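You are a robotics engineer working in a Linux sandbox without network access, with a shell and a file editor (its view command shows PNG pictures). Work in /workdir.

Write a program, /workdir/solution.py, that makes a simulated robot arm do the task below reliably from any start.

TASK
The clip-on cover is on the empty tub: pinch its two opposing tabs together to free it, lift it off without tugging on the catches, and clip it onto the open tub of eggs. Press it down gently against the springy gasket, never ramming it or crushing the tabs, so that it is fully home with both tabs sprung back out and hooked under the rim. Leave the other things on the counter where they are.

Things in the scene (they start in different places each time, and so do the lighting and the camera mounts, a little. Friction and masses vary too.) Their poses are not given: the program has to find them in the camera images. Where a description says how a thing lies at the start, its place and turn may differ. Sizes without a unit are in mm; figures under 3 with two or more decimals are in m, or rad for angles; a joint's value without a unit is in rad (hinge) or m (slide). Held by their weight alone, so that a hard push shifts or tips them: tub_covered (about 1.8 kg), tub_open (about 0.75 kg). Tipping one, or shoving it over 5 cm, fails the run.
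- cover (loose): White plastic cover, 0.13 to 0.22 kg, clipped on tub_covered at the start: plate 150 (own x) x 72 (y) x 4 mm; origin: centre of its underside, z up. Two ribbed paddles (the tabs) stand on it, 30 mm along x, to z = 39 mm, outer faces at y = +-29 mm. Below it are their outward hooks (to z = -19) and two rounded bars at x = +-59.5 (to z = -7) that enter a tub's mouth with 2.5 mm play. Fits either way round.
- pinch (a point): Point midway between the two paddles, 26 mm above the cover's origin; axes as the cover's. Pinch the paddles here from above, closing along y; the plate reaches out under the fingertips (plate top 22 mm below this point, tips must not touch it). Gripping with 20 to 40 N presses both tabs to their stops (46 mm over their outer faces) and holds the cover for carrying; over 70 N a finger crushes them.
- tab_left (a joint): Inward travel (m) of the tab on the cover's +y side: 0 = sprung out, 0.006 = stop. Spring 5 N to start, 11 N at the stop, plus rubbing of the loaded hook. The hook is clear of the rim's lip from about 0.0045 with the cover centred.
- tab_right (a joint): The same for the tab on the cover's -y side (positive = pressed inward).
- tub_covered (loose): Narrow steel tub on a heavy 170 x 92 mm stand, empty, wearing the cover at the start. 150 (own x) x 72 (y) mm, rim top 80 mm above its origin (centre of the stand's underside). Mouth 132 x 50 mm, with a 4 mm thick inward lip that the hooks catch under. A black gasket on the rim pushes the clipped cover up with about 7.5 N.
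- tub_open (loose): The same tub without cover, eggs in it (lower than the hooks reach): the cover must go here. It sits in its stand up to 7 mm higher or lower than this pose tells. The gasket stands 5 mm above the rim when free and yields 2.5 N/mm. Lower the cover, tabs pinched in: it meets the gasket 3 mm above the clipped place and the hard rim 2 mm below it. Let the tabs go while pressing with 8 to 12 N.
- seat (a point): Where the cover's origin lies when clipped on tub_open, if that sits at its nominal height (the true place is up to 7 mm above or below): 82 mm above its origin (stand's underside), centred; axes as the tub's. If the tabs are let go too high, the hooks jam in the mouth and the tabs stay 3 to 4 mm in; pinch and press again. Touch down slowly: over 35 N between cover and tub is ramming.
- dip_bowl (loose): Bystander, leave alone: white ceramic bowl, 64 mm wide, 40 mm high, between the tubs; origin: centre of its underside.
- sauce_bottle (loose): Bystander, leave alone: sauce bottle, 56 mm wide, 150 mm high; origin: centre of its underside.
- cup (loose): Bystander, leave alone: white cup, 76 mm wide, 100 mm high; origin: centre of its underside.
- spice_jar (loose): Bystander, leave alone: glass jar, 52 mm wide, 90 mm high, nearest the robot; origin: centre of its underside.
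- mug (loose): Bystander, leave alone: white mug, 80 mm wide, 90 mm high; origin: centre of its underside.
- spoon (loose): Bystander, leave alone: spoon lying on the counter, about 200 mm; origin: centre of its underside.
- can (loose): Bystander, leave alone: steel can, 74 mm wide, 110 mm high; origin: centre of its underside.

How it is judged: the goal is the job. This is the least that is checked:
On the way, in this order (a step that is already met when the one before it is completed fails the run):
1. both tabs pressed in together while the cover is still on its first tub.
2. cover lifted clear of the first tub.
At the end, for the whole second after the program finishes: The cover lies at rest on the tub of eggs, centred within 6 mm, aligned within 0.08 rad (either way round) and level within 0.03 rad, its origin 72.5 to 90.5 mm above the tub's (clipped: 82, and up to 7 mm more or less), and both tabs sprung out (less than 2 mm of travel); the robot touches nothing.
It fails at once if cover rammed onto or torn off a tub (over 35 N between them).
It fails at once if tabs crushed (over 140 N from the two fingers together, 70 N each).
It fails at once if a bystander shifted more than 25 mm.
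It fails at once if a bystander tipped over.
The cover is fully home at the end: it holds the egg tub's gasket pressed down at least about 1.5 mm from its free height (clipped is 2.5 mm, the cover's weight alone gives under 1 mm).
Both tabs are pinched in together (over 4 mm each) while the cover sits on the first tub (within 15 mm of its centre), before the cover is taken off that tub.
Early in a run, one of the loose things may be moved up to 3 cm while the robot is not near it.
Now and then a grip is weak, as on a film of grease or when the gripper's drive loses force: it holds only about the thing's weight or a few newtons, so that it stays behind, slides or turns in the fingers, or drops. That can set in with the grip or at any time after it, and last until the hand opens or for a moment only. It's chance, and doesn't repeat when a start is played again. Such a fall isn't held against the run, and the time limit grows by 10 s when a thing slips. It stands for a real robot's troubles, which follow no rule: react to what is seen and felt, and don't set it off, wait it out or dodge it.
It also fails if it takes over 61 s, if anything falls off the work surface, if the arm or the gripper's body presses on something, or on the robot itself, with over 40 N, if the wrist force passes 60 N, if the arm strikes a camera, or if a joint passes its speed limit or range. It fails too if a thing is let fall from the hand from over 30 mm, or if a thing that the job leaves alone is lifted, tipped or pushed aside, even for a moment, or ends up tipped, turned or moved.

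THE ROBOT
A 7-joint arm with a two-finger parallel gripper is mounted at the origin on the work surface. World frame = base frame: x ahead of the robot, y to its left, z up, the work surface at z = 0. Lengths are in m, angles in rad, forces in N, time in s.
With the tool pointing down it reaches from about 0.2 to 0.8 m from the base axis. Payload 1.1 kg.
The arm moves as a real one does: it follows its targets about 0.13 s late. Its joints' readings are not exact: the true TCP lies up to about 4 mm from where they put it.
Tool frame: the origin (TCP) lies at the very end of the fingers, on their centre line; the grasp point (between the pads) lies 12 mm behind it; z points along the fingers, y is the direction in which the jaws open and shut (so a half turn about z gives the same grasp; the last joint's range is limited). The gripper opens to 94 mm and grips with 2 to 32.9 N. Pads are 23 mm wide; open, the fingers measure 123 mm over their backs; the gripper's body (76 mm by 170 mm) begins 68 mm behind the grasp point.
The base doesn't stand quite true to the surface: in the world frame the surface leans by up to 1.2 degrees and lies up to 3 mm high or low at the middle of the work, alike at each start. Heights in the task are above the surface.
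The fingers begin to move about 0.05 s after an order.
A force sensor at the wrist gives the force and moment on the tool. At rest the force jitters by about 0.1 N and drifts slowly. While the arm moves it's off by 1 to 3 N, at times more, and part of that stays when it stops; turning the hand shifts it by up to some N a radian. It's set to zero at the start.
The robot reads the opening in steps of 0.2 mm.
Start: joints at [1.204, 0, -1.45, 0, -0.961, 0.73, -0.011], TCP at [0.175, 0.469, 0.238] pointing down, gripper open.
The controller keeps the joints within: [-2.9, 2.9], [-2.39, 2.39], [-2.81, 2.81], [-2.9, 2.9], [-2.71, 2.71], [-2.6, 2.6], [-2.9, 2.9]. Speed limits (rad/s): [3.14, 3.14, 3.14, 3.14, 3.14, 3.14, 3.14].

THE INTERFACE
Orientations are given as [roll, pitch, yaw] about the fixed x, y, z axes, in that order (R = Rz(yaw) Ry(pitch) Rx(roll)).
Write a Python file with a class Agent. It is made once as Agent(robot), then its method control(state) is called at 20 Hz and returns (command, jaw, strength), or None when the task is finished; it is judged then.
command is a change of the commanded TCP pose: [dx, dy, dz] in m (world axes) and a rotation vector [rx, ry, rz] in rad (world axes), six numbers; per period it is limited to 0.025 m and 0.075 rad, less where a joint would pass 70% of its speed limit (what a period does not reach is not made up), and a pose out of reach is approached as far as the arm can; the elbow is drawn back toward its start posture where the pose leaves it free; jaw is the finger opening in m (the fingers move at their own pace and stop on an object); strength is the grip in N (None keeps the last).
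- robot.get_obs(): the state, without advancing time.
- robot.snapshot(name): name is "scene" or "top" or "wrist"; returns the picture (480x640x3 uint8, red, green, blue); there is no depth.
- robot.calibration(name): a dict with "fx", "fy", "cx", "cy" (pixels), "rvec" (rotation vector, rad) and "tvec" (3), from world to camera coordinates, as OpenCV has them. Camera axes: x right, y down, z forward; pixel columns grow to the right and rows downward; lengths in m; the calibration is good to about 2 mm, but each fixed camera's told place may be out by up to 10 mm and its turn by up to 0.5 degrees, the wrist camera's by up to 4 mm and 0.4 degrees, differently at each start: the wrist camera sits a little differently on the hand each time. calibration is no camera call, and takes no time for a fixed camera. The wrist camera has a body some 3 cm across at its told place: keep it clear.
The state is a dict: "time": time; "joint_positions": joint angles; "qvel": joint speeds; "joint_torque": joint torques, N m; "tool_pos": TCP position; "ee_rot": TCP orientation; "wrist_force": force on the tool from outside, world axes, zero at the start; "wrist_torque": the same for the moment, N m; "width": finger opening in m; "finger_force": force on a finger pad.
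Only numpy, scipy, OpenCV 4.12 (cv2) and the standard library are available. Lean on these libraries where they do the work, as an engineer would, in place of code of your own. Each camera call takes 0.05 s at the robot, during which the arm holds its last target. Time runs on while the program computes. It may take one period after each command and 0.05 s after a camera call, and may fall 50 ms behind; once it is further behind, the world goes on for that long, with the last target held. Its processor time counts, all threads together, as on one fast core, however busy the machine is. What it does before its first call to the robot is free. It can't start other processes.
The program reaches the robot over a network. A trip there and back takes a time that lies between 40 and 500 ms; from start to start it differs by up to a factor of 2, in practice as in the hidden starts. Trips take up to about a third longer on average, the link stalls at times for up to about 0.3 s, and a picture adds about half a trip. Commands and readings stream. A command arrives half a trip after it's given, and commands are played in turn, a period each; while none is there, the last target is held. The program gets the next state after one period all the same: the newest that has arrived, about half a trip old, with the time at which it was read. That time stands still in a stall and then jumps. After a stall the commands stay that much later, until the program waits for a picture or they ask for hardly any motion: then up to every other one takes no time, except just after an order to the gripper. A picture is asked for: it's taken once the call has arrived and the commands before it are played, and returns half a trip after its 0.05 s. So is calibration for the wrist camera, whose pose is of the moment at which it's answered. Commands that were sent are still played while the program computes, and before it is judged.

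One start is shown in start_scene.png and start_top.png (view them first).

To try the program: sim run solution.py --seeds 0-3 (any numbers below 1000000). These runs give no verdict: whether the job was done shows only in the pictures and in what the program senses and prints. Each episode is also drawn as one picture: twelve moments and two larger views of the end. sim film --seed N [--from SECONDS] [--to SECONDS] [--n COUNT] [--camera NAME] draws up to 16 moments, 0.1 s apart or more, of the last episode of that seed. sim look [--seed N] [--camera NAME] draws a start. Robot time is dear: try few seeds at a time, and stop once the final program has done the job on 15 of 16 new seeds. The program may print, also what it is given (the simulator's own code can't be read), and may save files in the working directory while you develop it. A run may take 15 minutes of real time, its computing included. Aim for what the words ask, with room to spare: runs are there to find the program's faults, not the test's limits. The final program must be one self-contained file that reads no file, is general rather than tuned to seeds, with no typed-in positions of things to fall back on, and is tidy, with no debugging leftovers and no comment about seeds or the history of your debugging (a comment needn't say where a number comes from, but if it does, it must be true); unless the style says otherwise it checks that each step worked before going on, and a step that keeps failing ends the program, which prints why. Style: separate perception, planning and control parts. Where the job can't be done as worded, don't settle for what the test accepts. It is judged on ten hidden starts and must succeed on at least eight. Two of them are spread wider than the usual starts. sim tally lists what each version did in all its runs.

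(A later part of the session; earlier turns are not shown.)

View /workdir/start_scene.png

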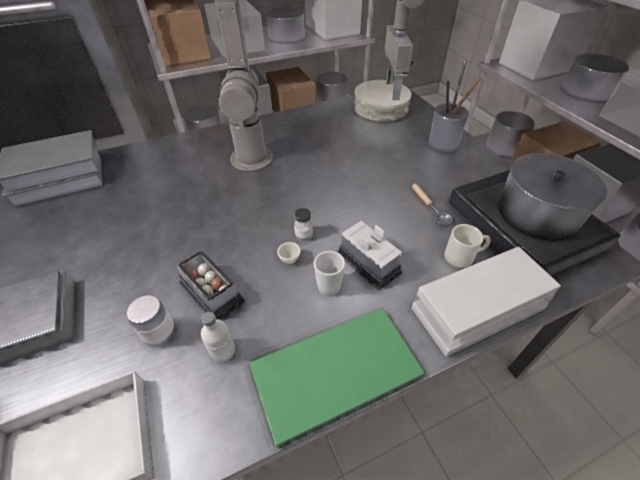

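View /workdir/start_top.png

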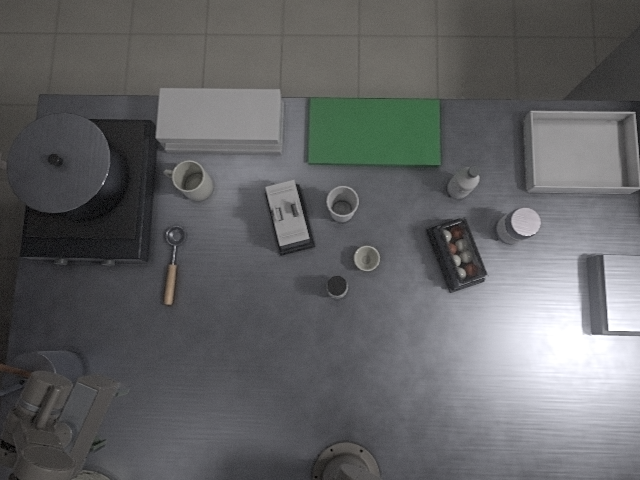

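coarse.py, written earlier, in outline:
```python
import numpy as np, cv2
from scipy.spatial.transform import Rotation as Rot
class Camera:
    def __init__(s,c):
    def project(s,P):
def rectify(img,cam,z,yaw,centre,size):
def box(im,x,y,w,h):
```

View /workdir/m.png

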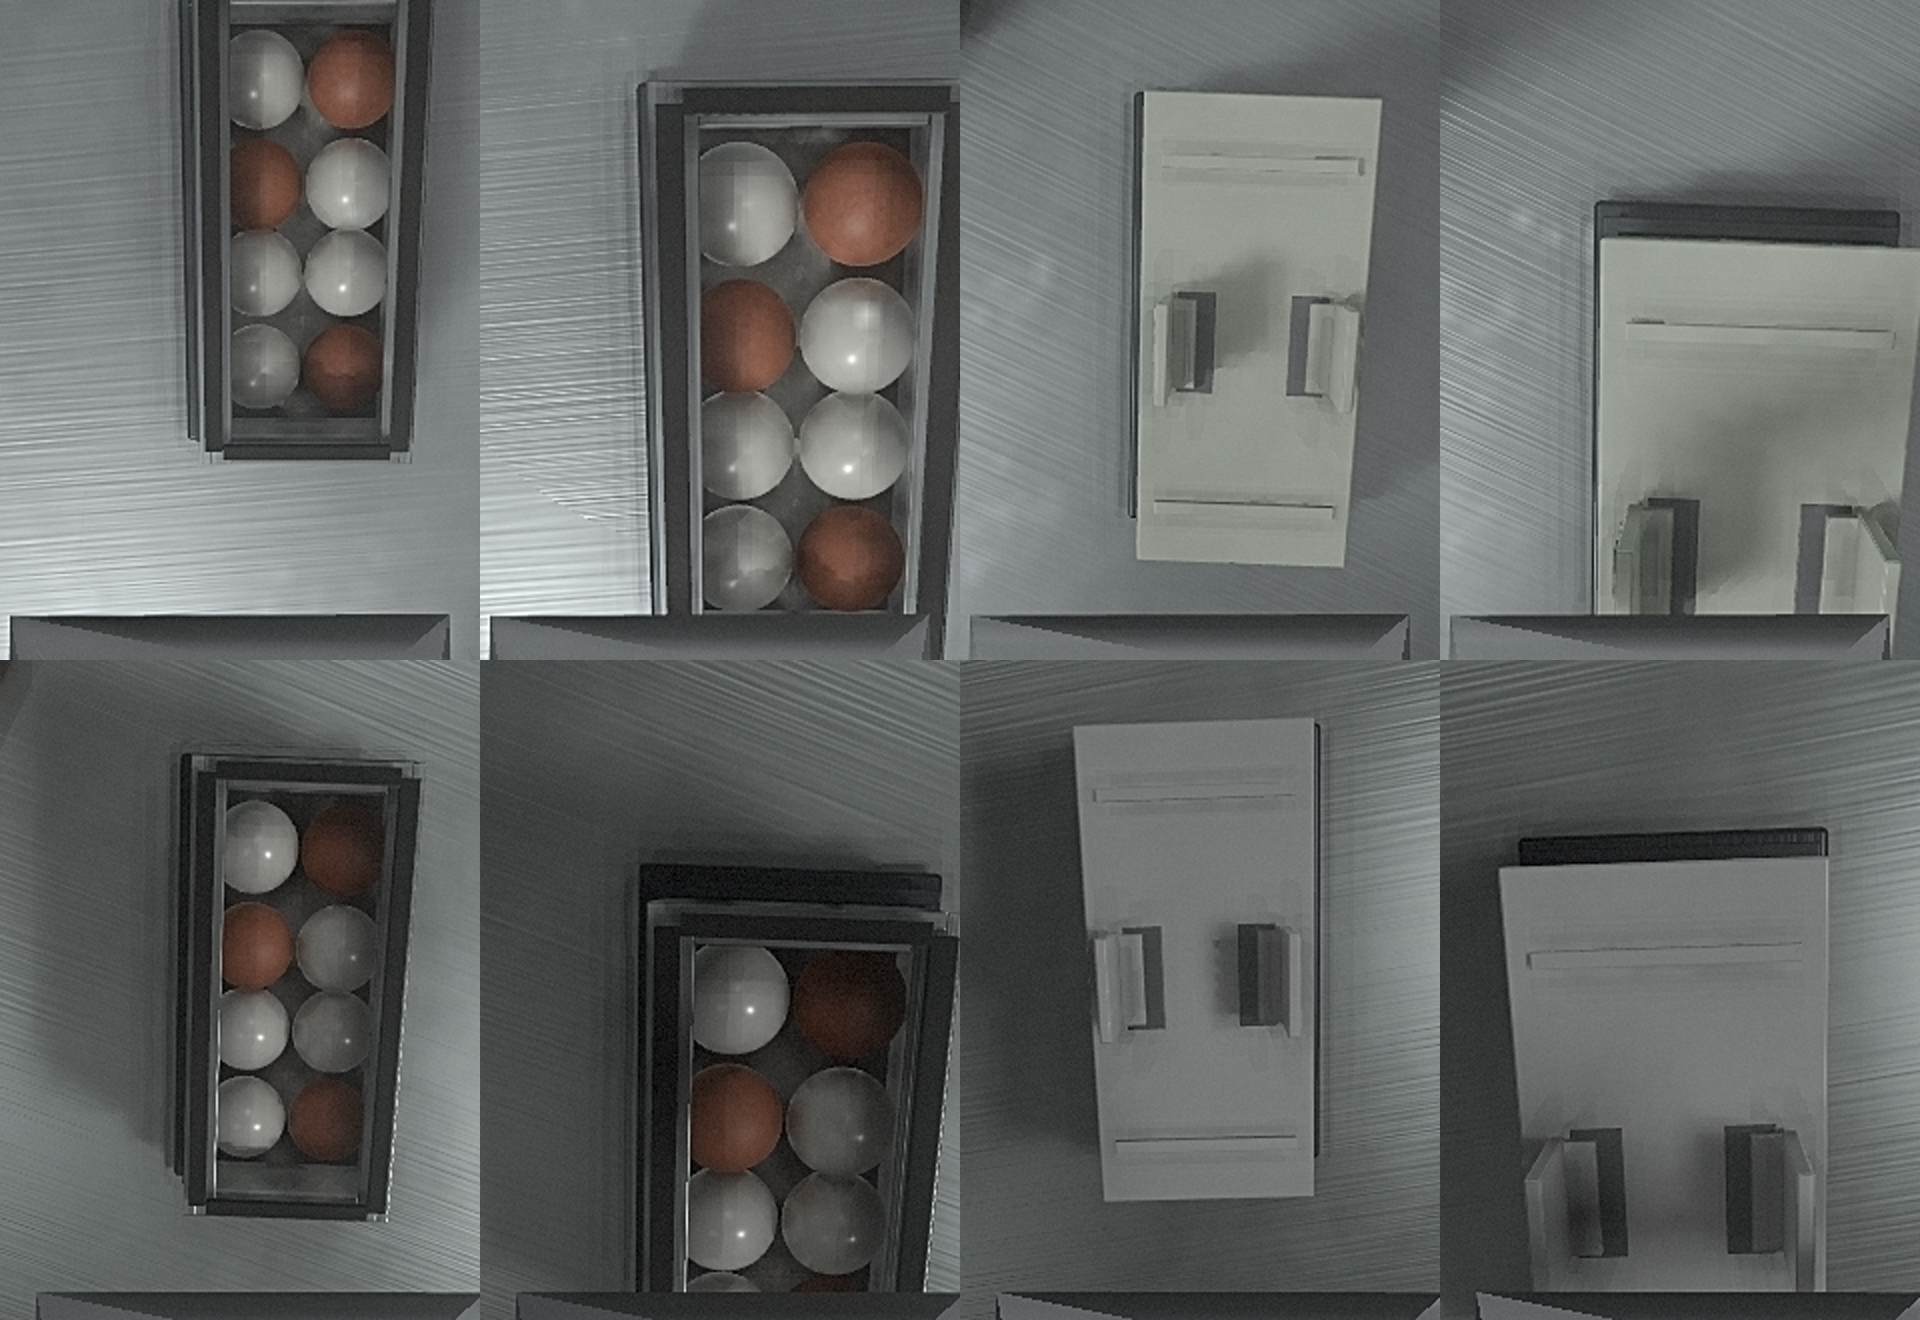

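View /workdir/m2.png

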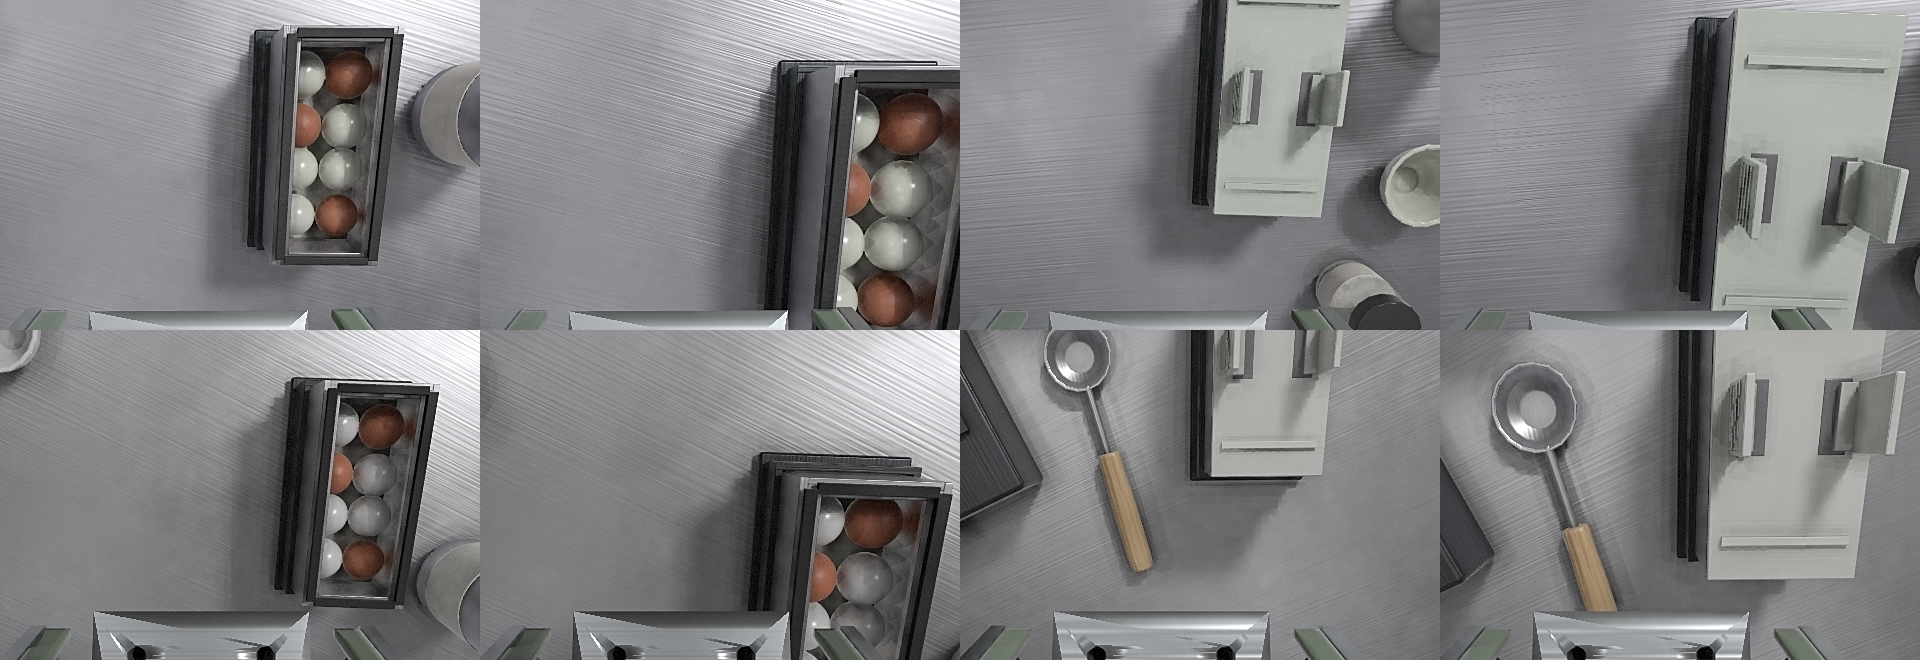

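```bash
cd /workdir; cat > rect.py <<'E'
import pickle,cv2,numpy as np,coarse
from coarse import *
out=[]
for f,i in ((437,1),(437,2),(485,1),(596,2)):
    l,s=pickle.load(open(f'd/p2_{f}.pkl','rb'))
    coarse.CELL=.0025
    b=search(s[0][1],Camera(s[0][2]))['tub'][0]
    coarse.CELL=.0002
    im=rectify(s[i][1],Camera(s[i][2]),.085,b[3]-np.pi/2,b[1:3],1100)[0][::-1,250:850,::-1]
    out.append((255*(im/255)**.6).astype(np.uint8))
cv2.imwrite('m.png',np.hstack(out))
E
python3 rect.py
```

View /workdir/m.png

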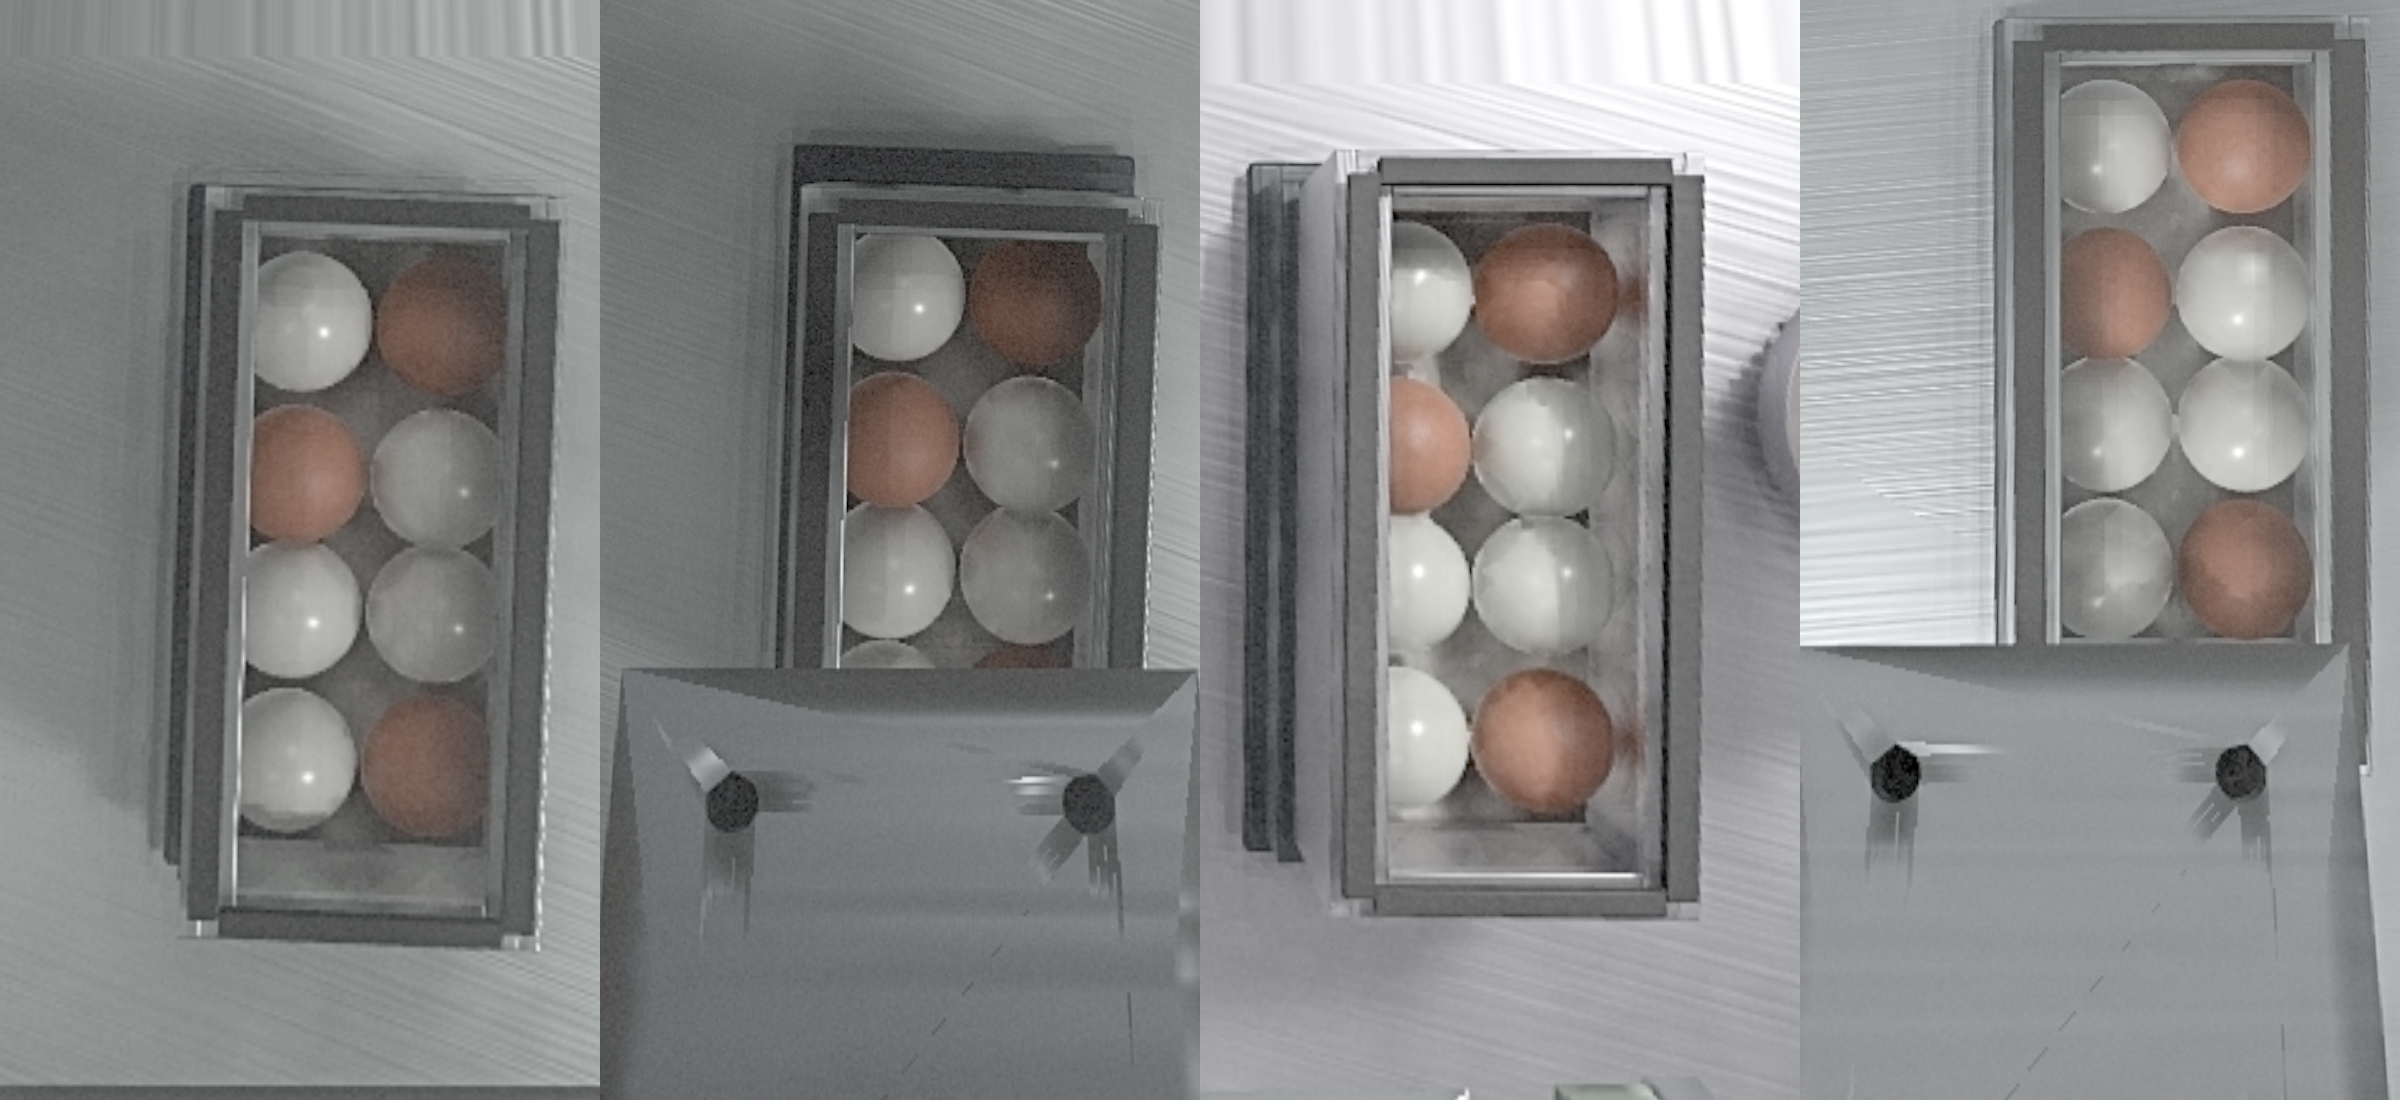

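```bash
cd /workdir; python3 -c "
import cv2,numpy as np,pickle
rows=[]
for f,i in ((596,1),(437,1),(437,4),(485,2),(558,3)):
  l,s=pickle.load(open(f'd/p2_{f}.pkl','rb'))
  im=(255*(s[i][1][290:420,60:580,::-1]/255)**.6).astype(np.uint8)
  rows.append(cv2.resize(im,None,fx=3,fy=3,interpolation=cv2.INTER_CUBIC))
cv2.imwrite('m.png',np.vstack(rows))
from scipy.spatial.transform import Rotation as Rot
np.set_printoptions(precision=4,suppress=True)
for f in (596,437,485,558):
  l,s=pickle.load(open(f'd/p2_{f}.pkl','rb'))
  for n,i,c,o in s[1:3]:
    R=Rot.from_rotvec(c['rvec']).as_matrix(); C=-R.T@c['tvec']
    T=Rot.from_euler('xyz',o['ee_rot']).as_matrix(); print(f,T.T@(C-o['tool_pos']),Rot.from_matrix(T.T@R.T).as_euler('xyz'),c['fx'],c['cx'],c['cy'])
  print(np.std([x['tool_pos'] for x in l[-8:]],0),np.std([x['ee_rot'][1:] for x in l[-8:]],0),np.std([x['wrist_torque'] for x in l[-8:]],0),np.std([x['qvel'] for x in l[-8:]],0))
for x in l[35:58]: print(round(x['time'],2),x['tool_pos'],np.abs(x['qvel']).max().round(4),x['wrist_force'])
"
```

View /workdir/m.png

```text
596 [-0.0763  0.0022 -0.1523] [-0.2841 -0.0007 -1.57  ] 463.4098461023541 321.48446939781365 246.5618195559299
596 [-0.0763  0.0021 -0.1523] [-0.2841 -0.0007 -1.57  ] 463.4098461023541 321.48446939781365 246.5618195559299
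[0. 0. 0.] [0.0001 0.    ] [0.0036 0.004  0.0028] [0.0007 0.001  0.0006 0.0004 0.0013 0.0014 0.0005]
437 [-0.0763  0.0022 -0.1524] [-0.284  -0.0007 -1.5699] 463.4098461023541 321.48446939781365 246.5618195559299
437 [-0.0763  0.0022 -0.1523] [-0.2841 -0.0007 -1.57  ] 463.4098461023541 321.48446939781365 246.5618195559299
[0. 0. 0.] [0.0001 0.    ] [0.0016 0.0023 0.0023] [0.0003 0.0006 0.0009 0.0006 0.0008 0.0012 0.0007]
485 [-0.0763  0.0022 -0.1523] [-0.2841 -0.0006 -1.57  ] 463.4098461023541 321.48446939781365 246.5618195559299
485 [-0.0763  0.0021 -0.1523] [-0.2841 -0.0007 -1.5699] 463.4098461023541 321.48446939781365 246.5618195559299
[0. 0. 0.] [0.0001 0.    ] [0.0023 0.0031 0.0021] [0.0006 0.0005 0.0012 0.001  0.0009 0.0008 0.0006]
558 [-0.0763  0.0022 -0.1523] [-0.2841 -0.0007 -1.57  ] 463.4098461023541 321.48446939781365 246.5618195559299
558 [-0.0763  0.0022 -0.1523] [-0.2841 -0.0007 -1.5699] 463.4098461023541 321.48446939781365 246.5618195559299
[0. 0. 0.] [0.0001 0.    ] [0.0045 0.0042 0.0035] [0.0007 0.0008 0.0008 0.0007 0.0008 0.0006 0.0009]
2.12 [ 0.4381 -0.1356  0.2408] 0.8124 [0.6078 0.0983 0.4118]
2.17 [ 0.4478 -0.158   0.2407] 0.7591 [-0.108  -0.7326  0.9257]
2.23 [ 0.4551 -0.1753  0.2406] 0.6971 [-0.3542 -1.3872  0.6021]
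2.27 [ 0.4606 -0.1882  0.2405] 0.6351 [-0.2942 -0.2635  1.0204]
2.33 [ 0.4672 -0.2038  0.2404] 0.5328 [ 0.4609 -0.7804  0.5173]
2.38 [ 0.4718 -0.2147  0.2403] 0.4309 [ 0.118  -0.4423 -0.207 ]
2.42 [ 0.4753 -0.2231  0.2402] 0.3205 [ 0.6641 -0.9413 -0.0851]
2.48 [ 0.4777 -0.229   0.2402] 0.2104 [ 0.4733 -0.5297 -0.2813]
2.52 [ 0.4793 -0.2326  0.2403] 0.1218 [-0.5023 -0.8197 -0.1581]
2.58 [ 0.4802 -0.2344  0.2406] 0.0641 [-0.1927 -0.3461  0.1665]
2.62 [ 0.4808 -0.2352  0.241 ] 0.0386 [ 0.3399 -0.1854  0.39  ]
2.67 [ 0.4812 -0.2357  0.2412] 0.0239 [0.2555 0.0039 0.4799]
2.72 [ 0.4815 -0.2359  0.2414] 0.0165 [-0.015  -0.133   0.4472]
2.77 [ 0.4818 -0.2362  0.2414] 0.0172 [ 0.0096 -0.239   0.4197]
2.83 [ 0.482  -0.2364  0.2413] 0.0165 [-0.1487 -0.232   0.259 ]
2.88 [ 0.4822 -0.2366  0.2412] 0.0157 [-0.0114 -0.1512  0.1754]
2.92 [ 0.4823 -0.2368  0.241 ] 0.0134 [ 0.0047 -0.1305  0.1177]
2.98 [ 0.4824 -0.2369  0.2409] 0.0098 [-0.2314 -0.1366  0.0681]
3.02 [ 0.4824 -0.237   0.2407] 0.008 [-0.1317 -0.0272  0.1205]
3.08 [ 0.4825 -0.2371  0.2407] 0.0062 [-0.1901 -0.0807  0.1806]
3.12 [ 0.4825 -0.2372  0.2406] 0.0074 [-0.2088 -0.2294  0.0668]
3.34 [ 0.4828 -0.2368  0.2406] 0.0027 [-0.0023 -0.03    0.1317]
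3.39 [ 0.4829 -0.2368  0.2406] 0.0023 [-0.025  -0.0222  0.1226]
```

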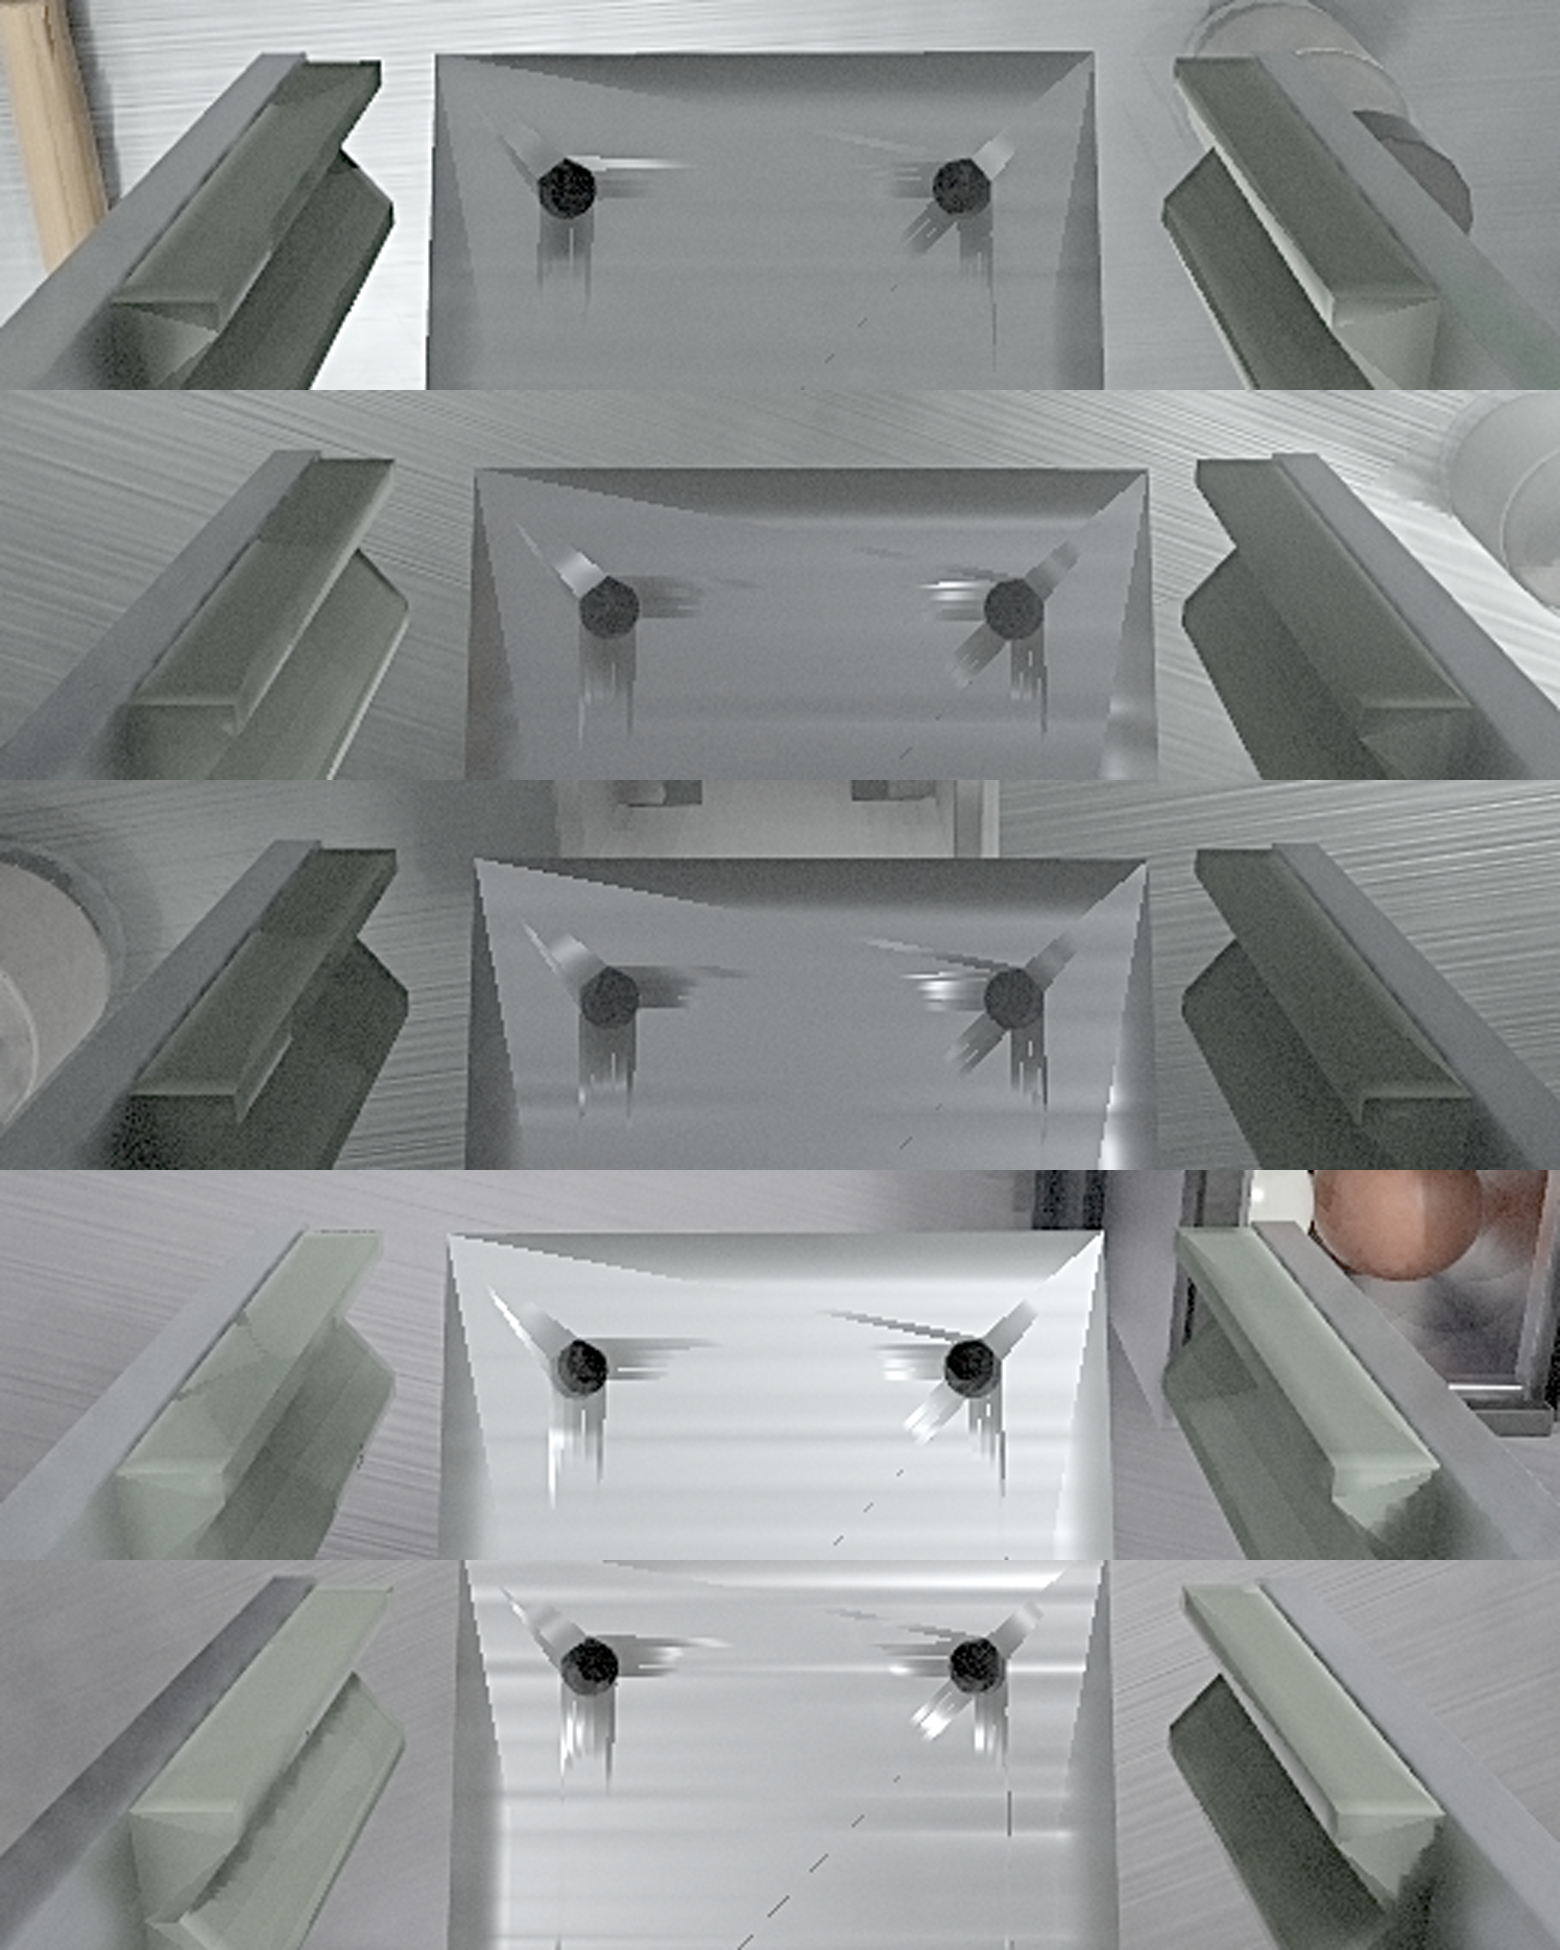

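```bash
cd /workdir; cat > perc.py <<'E'
import itertools
from collections import namedtuple

import cv2
import numpy as np
from scipy.optimize import least_squares
from scipy.spatial.transform import Rotation

MM = 0.001

def pose(position=(0, 0, 0), turn=(0, 0, 0)):
    T = np.eye(4)
    T[:3, :3] = cv2.Rodrigues(np.array(turn, float))[0]
    T[:3, 3] = position
    return T

def apply(T, points):
    return points @ T[:3, :3].T + T[:3, 3]

inv = np.linalg.inv

class View:
    def __init__(self, rgb, K, camera, mask=None):
        self.rgb, self.K, self.camera = rgb, K, camera
        self.P = K @ inv(camera)[:3]
        self.grey = rgb.astype(np.float32).mean(axis=2)
        self.mask = np.ones(self.grey.shape, np.uint8) if mask is None else mask
    def project(self, points):
        q = points @ self.P[:, :3].T + self.P[:, 3]
        return q[..., :2] / q[..., 2:]

def sample(image, uv):
    uv = np.asarray(uv, np.float32)
    return cv2.remap(image, uv[..., 0], uv[..., 1], cv2.INTER_LINEAR)

class Outline:
    """edges: (start, end, outward, depth, sign) in mm"""
    def __init__(self, edges, piece=10):
        rows = []
        for start, end, outward, depth, sign in edges:
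            start, end = np.array(start, float), np.array(end, float)
            count = max(1, round(np.linalg.norm(end - start) / piece))
            step = (end - start) / count
            for k in range(count):
                rows.append([*(start + (k + 0.5) * step) * MM, *step * MM, *outward, depth * MM, sign])
        rows = np.array(rows)
        self.centre, self.along, self.outward = rows[:, :3], rows[:, 3:6], rows[:, 6:9]
        self.depth, self.sign = rows[:, 9], rows[:, 10]
    def seen(self, view, T):
        eye = apply(inv(T), view.camera[:3, 3])
        points = self.centre.copy()
        points[:, 2] -= self.depth * (np.sum((eye - points) * self.outward, axis=1) > 0)
        uv = view.project(apply(T, points))
        along = view.project(apply(T, points + self.along / 2)) - view.project(apply(T, points - self.along / 2))
        out = view.project(apply(T, points + MM * self.outward)) - uv
        normal = along[:, ::-1] * [1, -1] / np.linalg.norm(along, axis=1, keepdims=True)
        normal *= np.sign(np.sum(normal * out, axis=1))[:, None]
        return points, uv, along, normal

def mirrored(edges, axes):
    for axis in axes:
        flip = np.where(np.arange(3) == axis, -1, 1)
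        edges = edges + [(flip * a, flip * b, flip * o, d, s) for a, b, o, d, s in edges]
    return edges

def cover_model():
    return Outline(mirrored([((-73,36,4),(73,36,4),(0,1,0),4,0)],[1])+mirrored([((75,-34,4),(75,34,4),(1,0,0),4,0)],[0]))
def gasket_model(yi=28,yo=34,xi=68.5,xo=73):
    return Outline(mirrored([((-67,yo,0),(67,yo,0),(0,1,0),5,1),((-65,yi,0),(65,yi,0),(0,-1,0),5,1)],[1])
      +mirrored([((xo,-26,0),(xo,26,0),(1,0,0),5,1),((xi,-25,0),(xi,25,0),(-1,0,0),5,1)],[0]))

def search(view, outline, guesses, reach, step):
    level = cv2.GaussianBlur(np.log(view.grey + 10), (0, 0), 1.2)
    slope = np.dstack([cv2.Sobel(level, -1, 1, 0), cv2.Sobel(level, -1, 0, 1)]) * view.mask[..., None] / 8
    ticks = np.arange(-reach, reach + step / 2, step)
    shifts = np.array([(x, y, 0) for x in ticks for y in ticks])
    best = (-np.inf, None)
    for T in guesses:
        points, _, _, normal = outline.seen(view, T)
        base = (apply(T, points) @ view.P[:, :3].T + view.P[:, 3]).astype(np.float32)
        moved = (shifts @ (view.P[:, :3] @ T[:3, :3]).T).astype(np.float32)
        u, v, w = (base[:, None, k] + moved[None, :, k] for k in range(3))
        g = cv2.remap(slope, u / w, v / w, cv2.INTER_LINEAR)
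        normal = normal.astype(np.float32)
        g = g[..., 0] * normal[:, :1] + g[..., 1] * normal[:, 1:]
        g = np.where(outline.sign[:, None] > 0, np.maximum(g, 0), np.abs(g))
        score = (g / (g + 0.04)).mean(axis=0)
        if score.max() > best[0]:
            best = (score.max(), T @ pose(shifts[score.argmax()]))
    return best[1]

def find_edges(view, outline, T, reach):
    points, uv, along, normal = outline.seen(view, T)
    across = np.arange(-reach - 1, reach + 1.01, 0.25)
    grid = (uv[:, None, None] + np.linspace(-0.45, 0.45, 9)[:, None, None] * along[:, None, None]
            + across[:, None] * normal[:, None, None]).reshape(len(uv), -1, 2)
    visible = sample(view.mask, grid).all(axis=1)
    profile = sample(view.grey, grid).reshape(len(uv), 9, -1).mean(axis=1)
    slope = cv2.GaussianBlur(np.gradient(profile, 0.25, axis=1), (9, 1), 2)
    slope = np.where(outline.sign[:, None] > 0, slope, np.abs(slope))
    left, mid, right = slope[:, :-2], slope[:, 1:-1], slope[:, 2:]
    peak = (mid > left) & (mid >= right) & (mid > 1.5) & (np.abs(across[1:-1]) <= reach)
    merit = peak * np.sqrt(np.abs(mid)) * np.exp(-(across[1:-1] / reach) ** 2)
    found = visible & peak.any(axis=1)
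    at = np.flatnonzero(found), merit.argmax(axis=1)[found]
    offset = across[1:-1][at[1]] + 0.125 * (left[at] - right[at]) / (left[at] - 2 * mid[at] + right[at])
    return points[found], uv[found] + offset[:, None] * normal[found], normal[found], visible.sum()

Fit = namedtuple("Fit", "pose support pieces rms")
def refine(views, outline, start, prior, sigma):
    x = np.r_[(inv(prior) @ start)[:3, 3], Rotation.from_matrix((inv(prior) @ start)[:3, :3]).as_rotvec()] / sigma
    at = lambda x: prior @ pose(*np.split(x * sigma, 2))
    for reach in (4, 2.5, 1.5):
        edges = [find_edges(view, outline, at(x), reach) for view in views]
        def misfit(x):
            T = at(x)
            return np.concatenate([np.sum((v.project(apply(T, p)) - uv) * n, axis=1) for v, (p, uv, n, _) in zip(views, edges)])
        def cost(x):
            r = misfit(x) / (0.15 * reach)
            return np.r_[np.sign(r) * np.sqrt(np.log1p(r * r)), x]
        x = least_squares(cost, x, method="lm", max_nfev=100).x
    r = misfit(x); good = np.abs(r) < 0.7
    return Fit(at(x), good.sum() / max(1, sum(e[3] for e in edges)), good.sum(), np.sqrt(np.mean(r[good]**2)))
E
cat > t1.py <<'E'
import pickle,time,coarse
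from perc import *
np.set_printoptions(precision=2,suppress=True,linewidth=200)
def mk(s):
    n,im,c,o=s; K=np.array([[c['fx'],0,c['cx']],[0,c['fy'],c['cy']],[0,0,1]])
    m=np.zeros((480,640),np.uint8); m[2:285,2:-2]=1
    return View(im,K,inv(pose(c['tvec'],c['rvec'])),m)
def show(T): return np.r_[T[:3,3],Rotation.from_matrix(T[:3,:3]).as_euler('ZYX')[::-1]]*1000
out=[];keep=[]
sig=np.array([.03,.03,.02,.05,.05,.2])
for f in (596,437,485,558):
    l,s=pickle.load(open(f'd/p2_{f}.pkl','rb'))
    b=coarse.search(s[0][1],coarse.Camera(s[0][2]))
    for k,M,i,z in (('tub',gasket_model(),1,.085),('cover',cover_model(),3,.082)):
        g=pose([*b[k][0,1:3],z],[0,0,b[k][0,3]]); vs=[mk(s[i]),mk(s[i+1])]
        t=time.process_time()
        T=search(vs[0],M,[g@pose([0,0,dz],[0,0,a]) for dz in (-.008,0,.008) for a in np.arange(-.12,.121,.03)],.04,.0015)
        t1=time.process_time()
        F=refine(vs[:1],M,T,T,sig);t2=time.process_time(); F2=refine(vs[1:],M,F.pose,F.pose,sig); F3=refine(vs,M,F.pose,F.pose,sig)
        print(f,k,show(g),show(T),'%.2f %.2f'%(t1-t,t2-t1))
        for x in (F,F2,F3): print('     ',show(x.pose),np.array(x[1:]))
        keep.append((f,k,vs,F,F2))
        v=vs[0]; G=F.pose@np.array([[0,-.0002,.05],[-.0002,0,.09],[0,0,.004*(k=='cover')],[0,0,1]])
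        im=cv2.warpPerspective(v.rgb,v.P@G,(500,900),flags=cv2.INTER_CUBIC|cv2.WARP_INVERSE_MAP)[...,::-1]
        out.append((255*(im/255)**.6).astype(np.uint8))
cv2.imwrite('m.png',np.vstack([np.hstack(out[::2]),np.hstack(out[1::2])]))
pickle.dump(keep,open('d/keep.pkl','wb'))
E
OMP_NUM_THREADS=1 python3 t1.py
```

View /workdir/m.png

```text
596 tub [596.52 170.99  85.     0.     0.   -87.27] [626.87 150.77  93.     0.     0.   -87.27] 0.10 0.02
      [626.42 150.83  93.05 -23.65  -2.04 -85.3 ] [ 1.   60.    0.17]
      [625.81 150.88  94.97  36.41  -3.95 -83.91] [ 0.81 39.    0.21]
      [625.96 150.9   93.08  -5.76 -20.26 -82.31] [ 0.88 95.    0.33]
596 cover [ 592.68 -189.87   82.      0.      0.    436.33] [ 595.52 -202.8    90.      0.      0.    406.33] 0.08 0.01
      [ 595.52 -202.8    90.     -0.      0.    406.33] [ 0.4  16.    0.44]
      [ 594.84 -202.87   91.24    1.58    6.11  402.23] [ 0.71 15.    0.21]
      [ 594.96 -202.89   92.51    5.28   27.17  403.08] [ 0.72 44.    0.21]
437 tub [437.22 300.4   85.     0.     0.   349.07] [439.4  285.84  93.     0.     0.   319.07] 0.09 0.03
      [438.77 285.73  91.91 -12.98  -4.91 313.2 ] [ 0.96 69.    0.24]
      [438.8  286.03  95.49  12.56   3.95 314.79] [ 0.47 16.    0.14]
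      [438.46 285.84  92.84 -22.19 -26.25 316.52] [ 0.81 86.    0.29]
437 cover [ 427.32 -145.84   82.      0.      0.   -174.53] [ 434.26 -143.32   90.      0.      0.   -144.53] 0.07 0.02
      [ 433.87 -143.14   88.07  -11.64   10.02 -142.72] [ 0.95 42.    0.08]
      [ 433.87 -143.14   88.07  -11.64   10.02 -142.72] [ 0.52 12.    0.24]
      [ 433.87 -143.14   88.07  -11.64   10.02 -142.72] [ 0.81 54.    0.14]
485 tub [ 485.65 -318.31   85.      0.      0.    261.8 ] [ 489.67 -319.82   93.      0.      0.    261.8 ] 0.11 0.01
      [ 489.67 -319.82   93.     -0.     -0.    261.8 ] [ 0.39 28.    0.41]
      [ 489.75 -320.19   92.94   -3.4     6.78  267.56] [ 0.34 13.    0.2 ]
      [ 490.72 -319.31   93.11  -45.58   42.14  247.76] [ 0.55 61.    0.27]
485 cover [576.88  89.89  82.     0.     0.   -87.27] [ 586.55   90.77   82.      0.      0.   -117.27] 0.06 0.01
      [ 586.55   90.77   82.     -0.     -0.   -117.27] [ 0.61 20.    0.37]
      [ 586.68   91.13   82.64  -27.86   22.37 -126.86] [ 0.84 26.    0.2 ]
      [ 586.67   91.06   82.16  -27.56   13.08 -125.12] [ 0.83 53.    0.28]
558 tub [ 558.21 -305.25   85.      0.      0.    436.33] [ 561.64 -319.56   85.      0.      0.    406.33] 0.09 0.04
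      [ 562.35 -319.28   83.63  -51.26   17.54  395.15] [ 0.85 61.    0.29]
      [ 562.14 -319.51   82.79  -40.99  -11.32  397.11] [ 0.29 10.    0.24]
      [ 562.11 -319.32   83.94  -52.53    4.38  398.07] [ 0.66 70.    0.3 ]
558 cover [ 500.35  334.99   82.      0.      0.   -436.33] [ 515.43  323.54   82.      0.      0.   -436.33] 0.07 0.02
      [ 515.04  323.32   80.1   -21.31  -23.26 -420.81] [ 0.96 22.    0.28]
      [ 513.88  323.57   78.29  -65.79  -22.2  -423.93] [ 0.83 24.    0.18]
      [ 515.14  323.55   80.77  -13.49  -25.85 -422.69] [ 0.88 45.    0.25]
```

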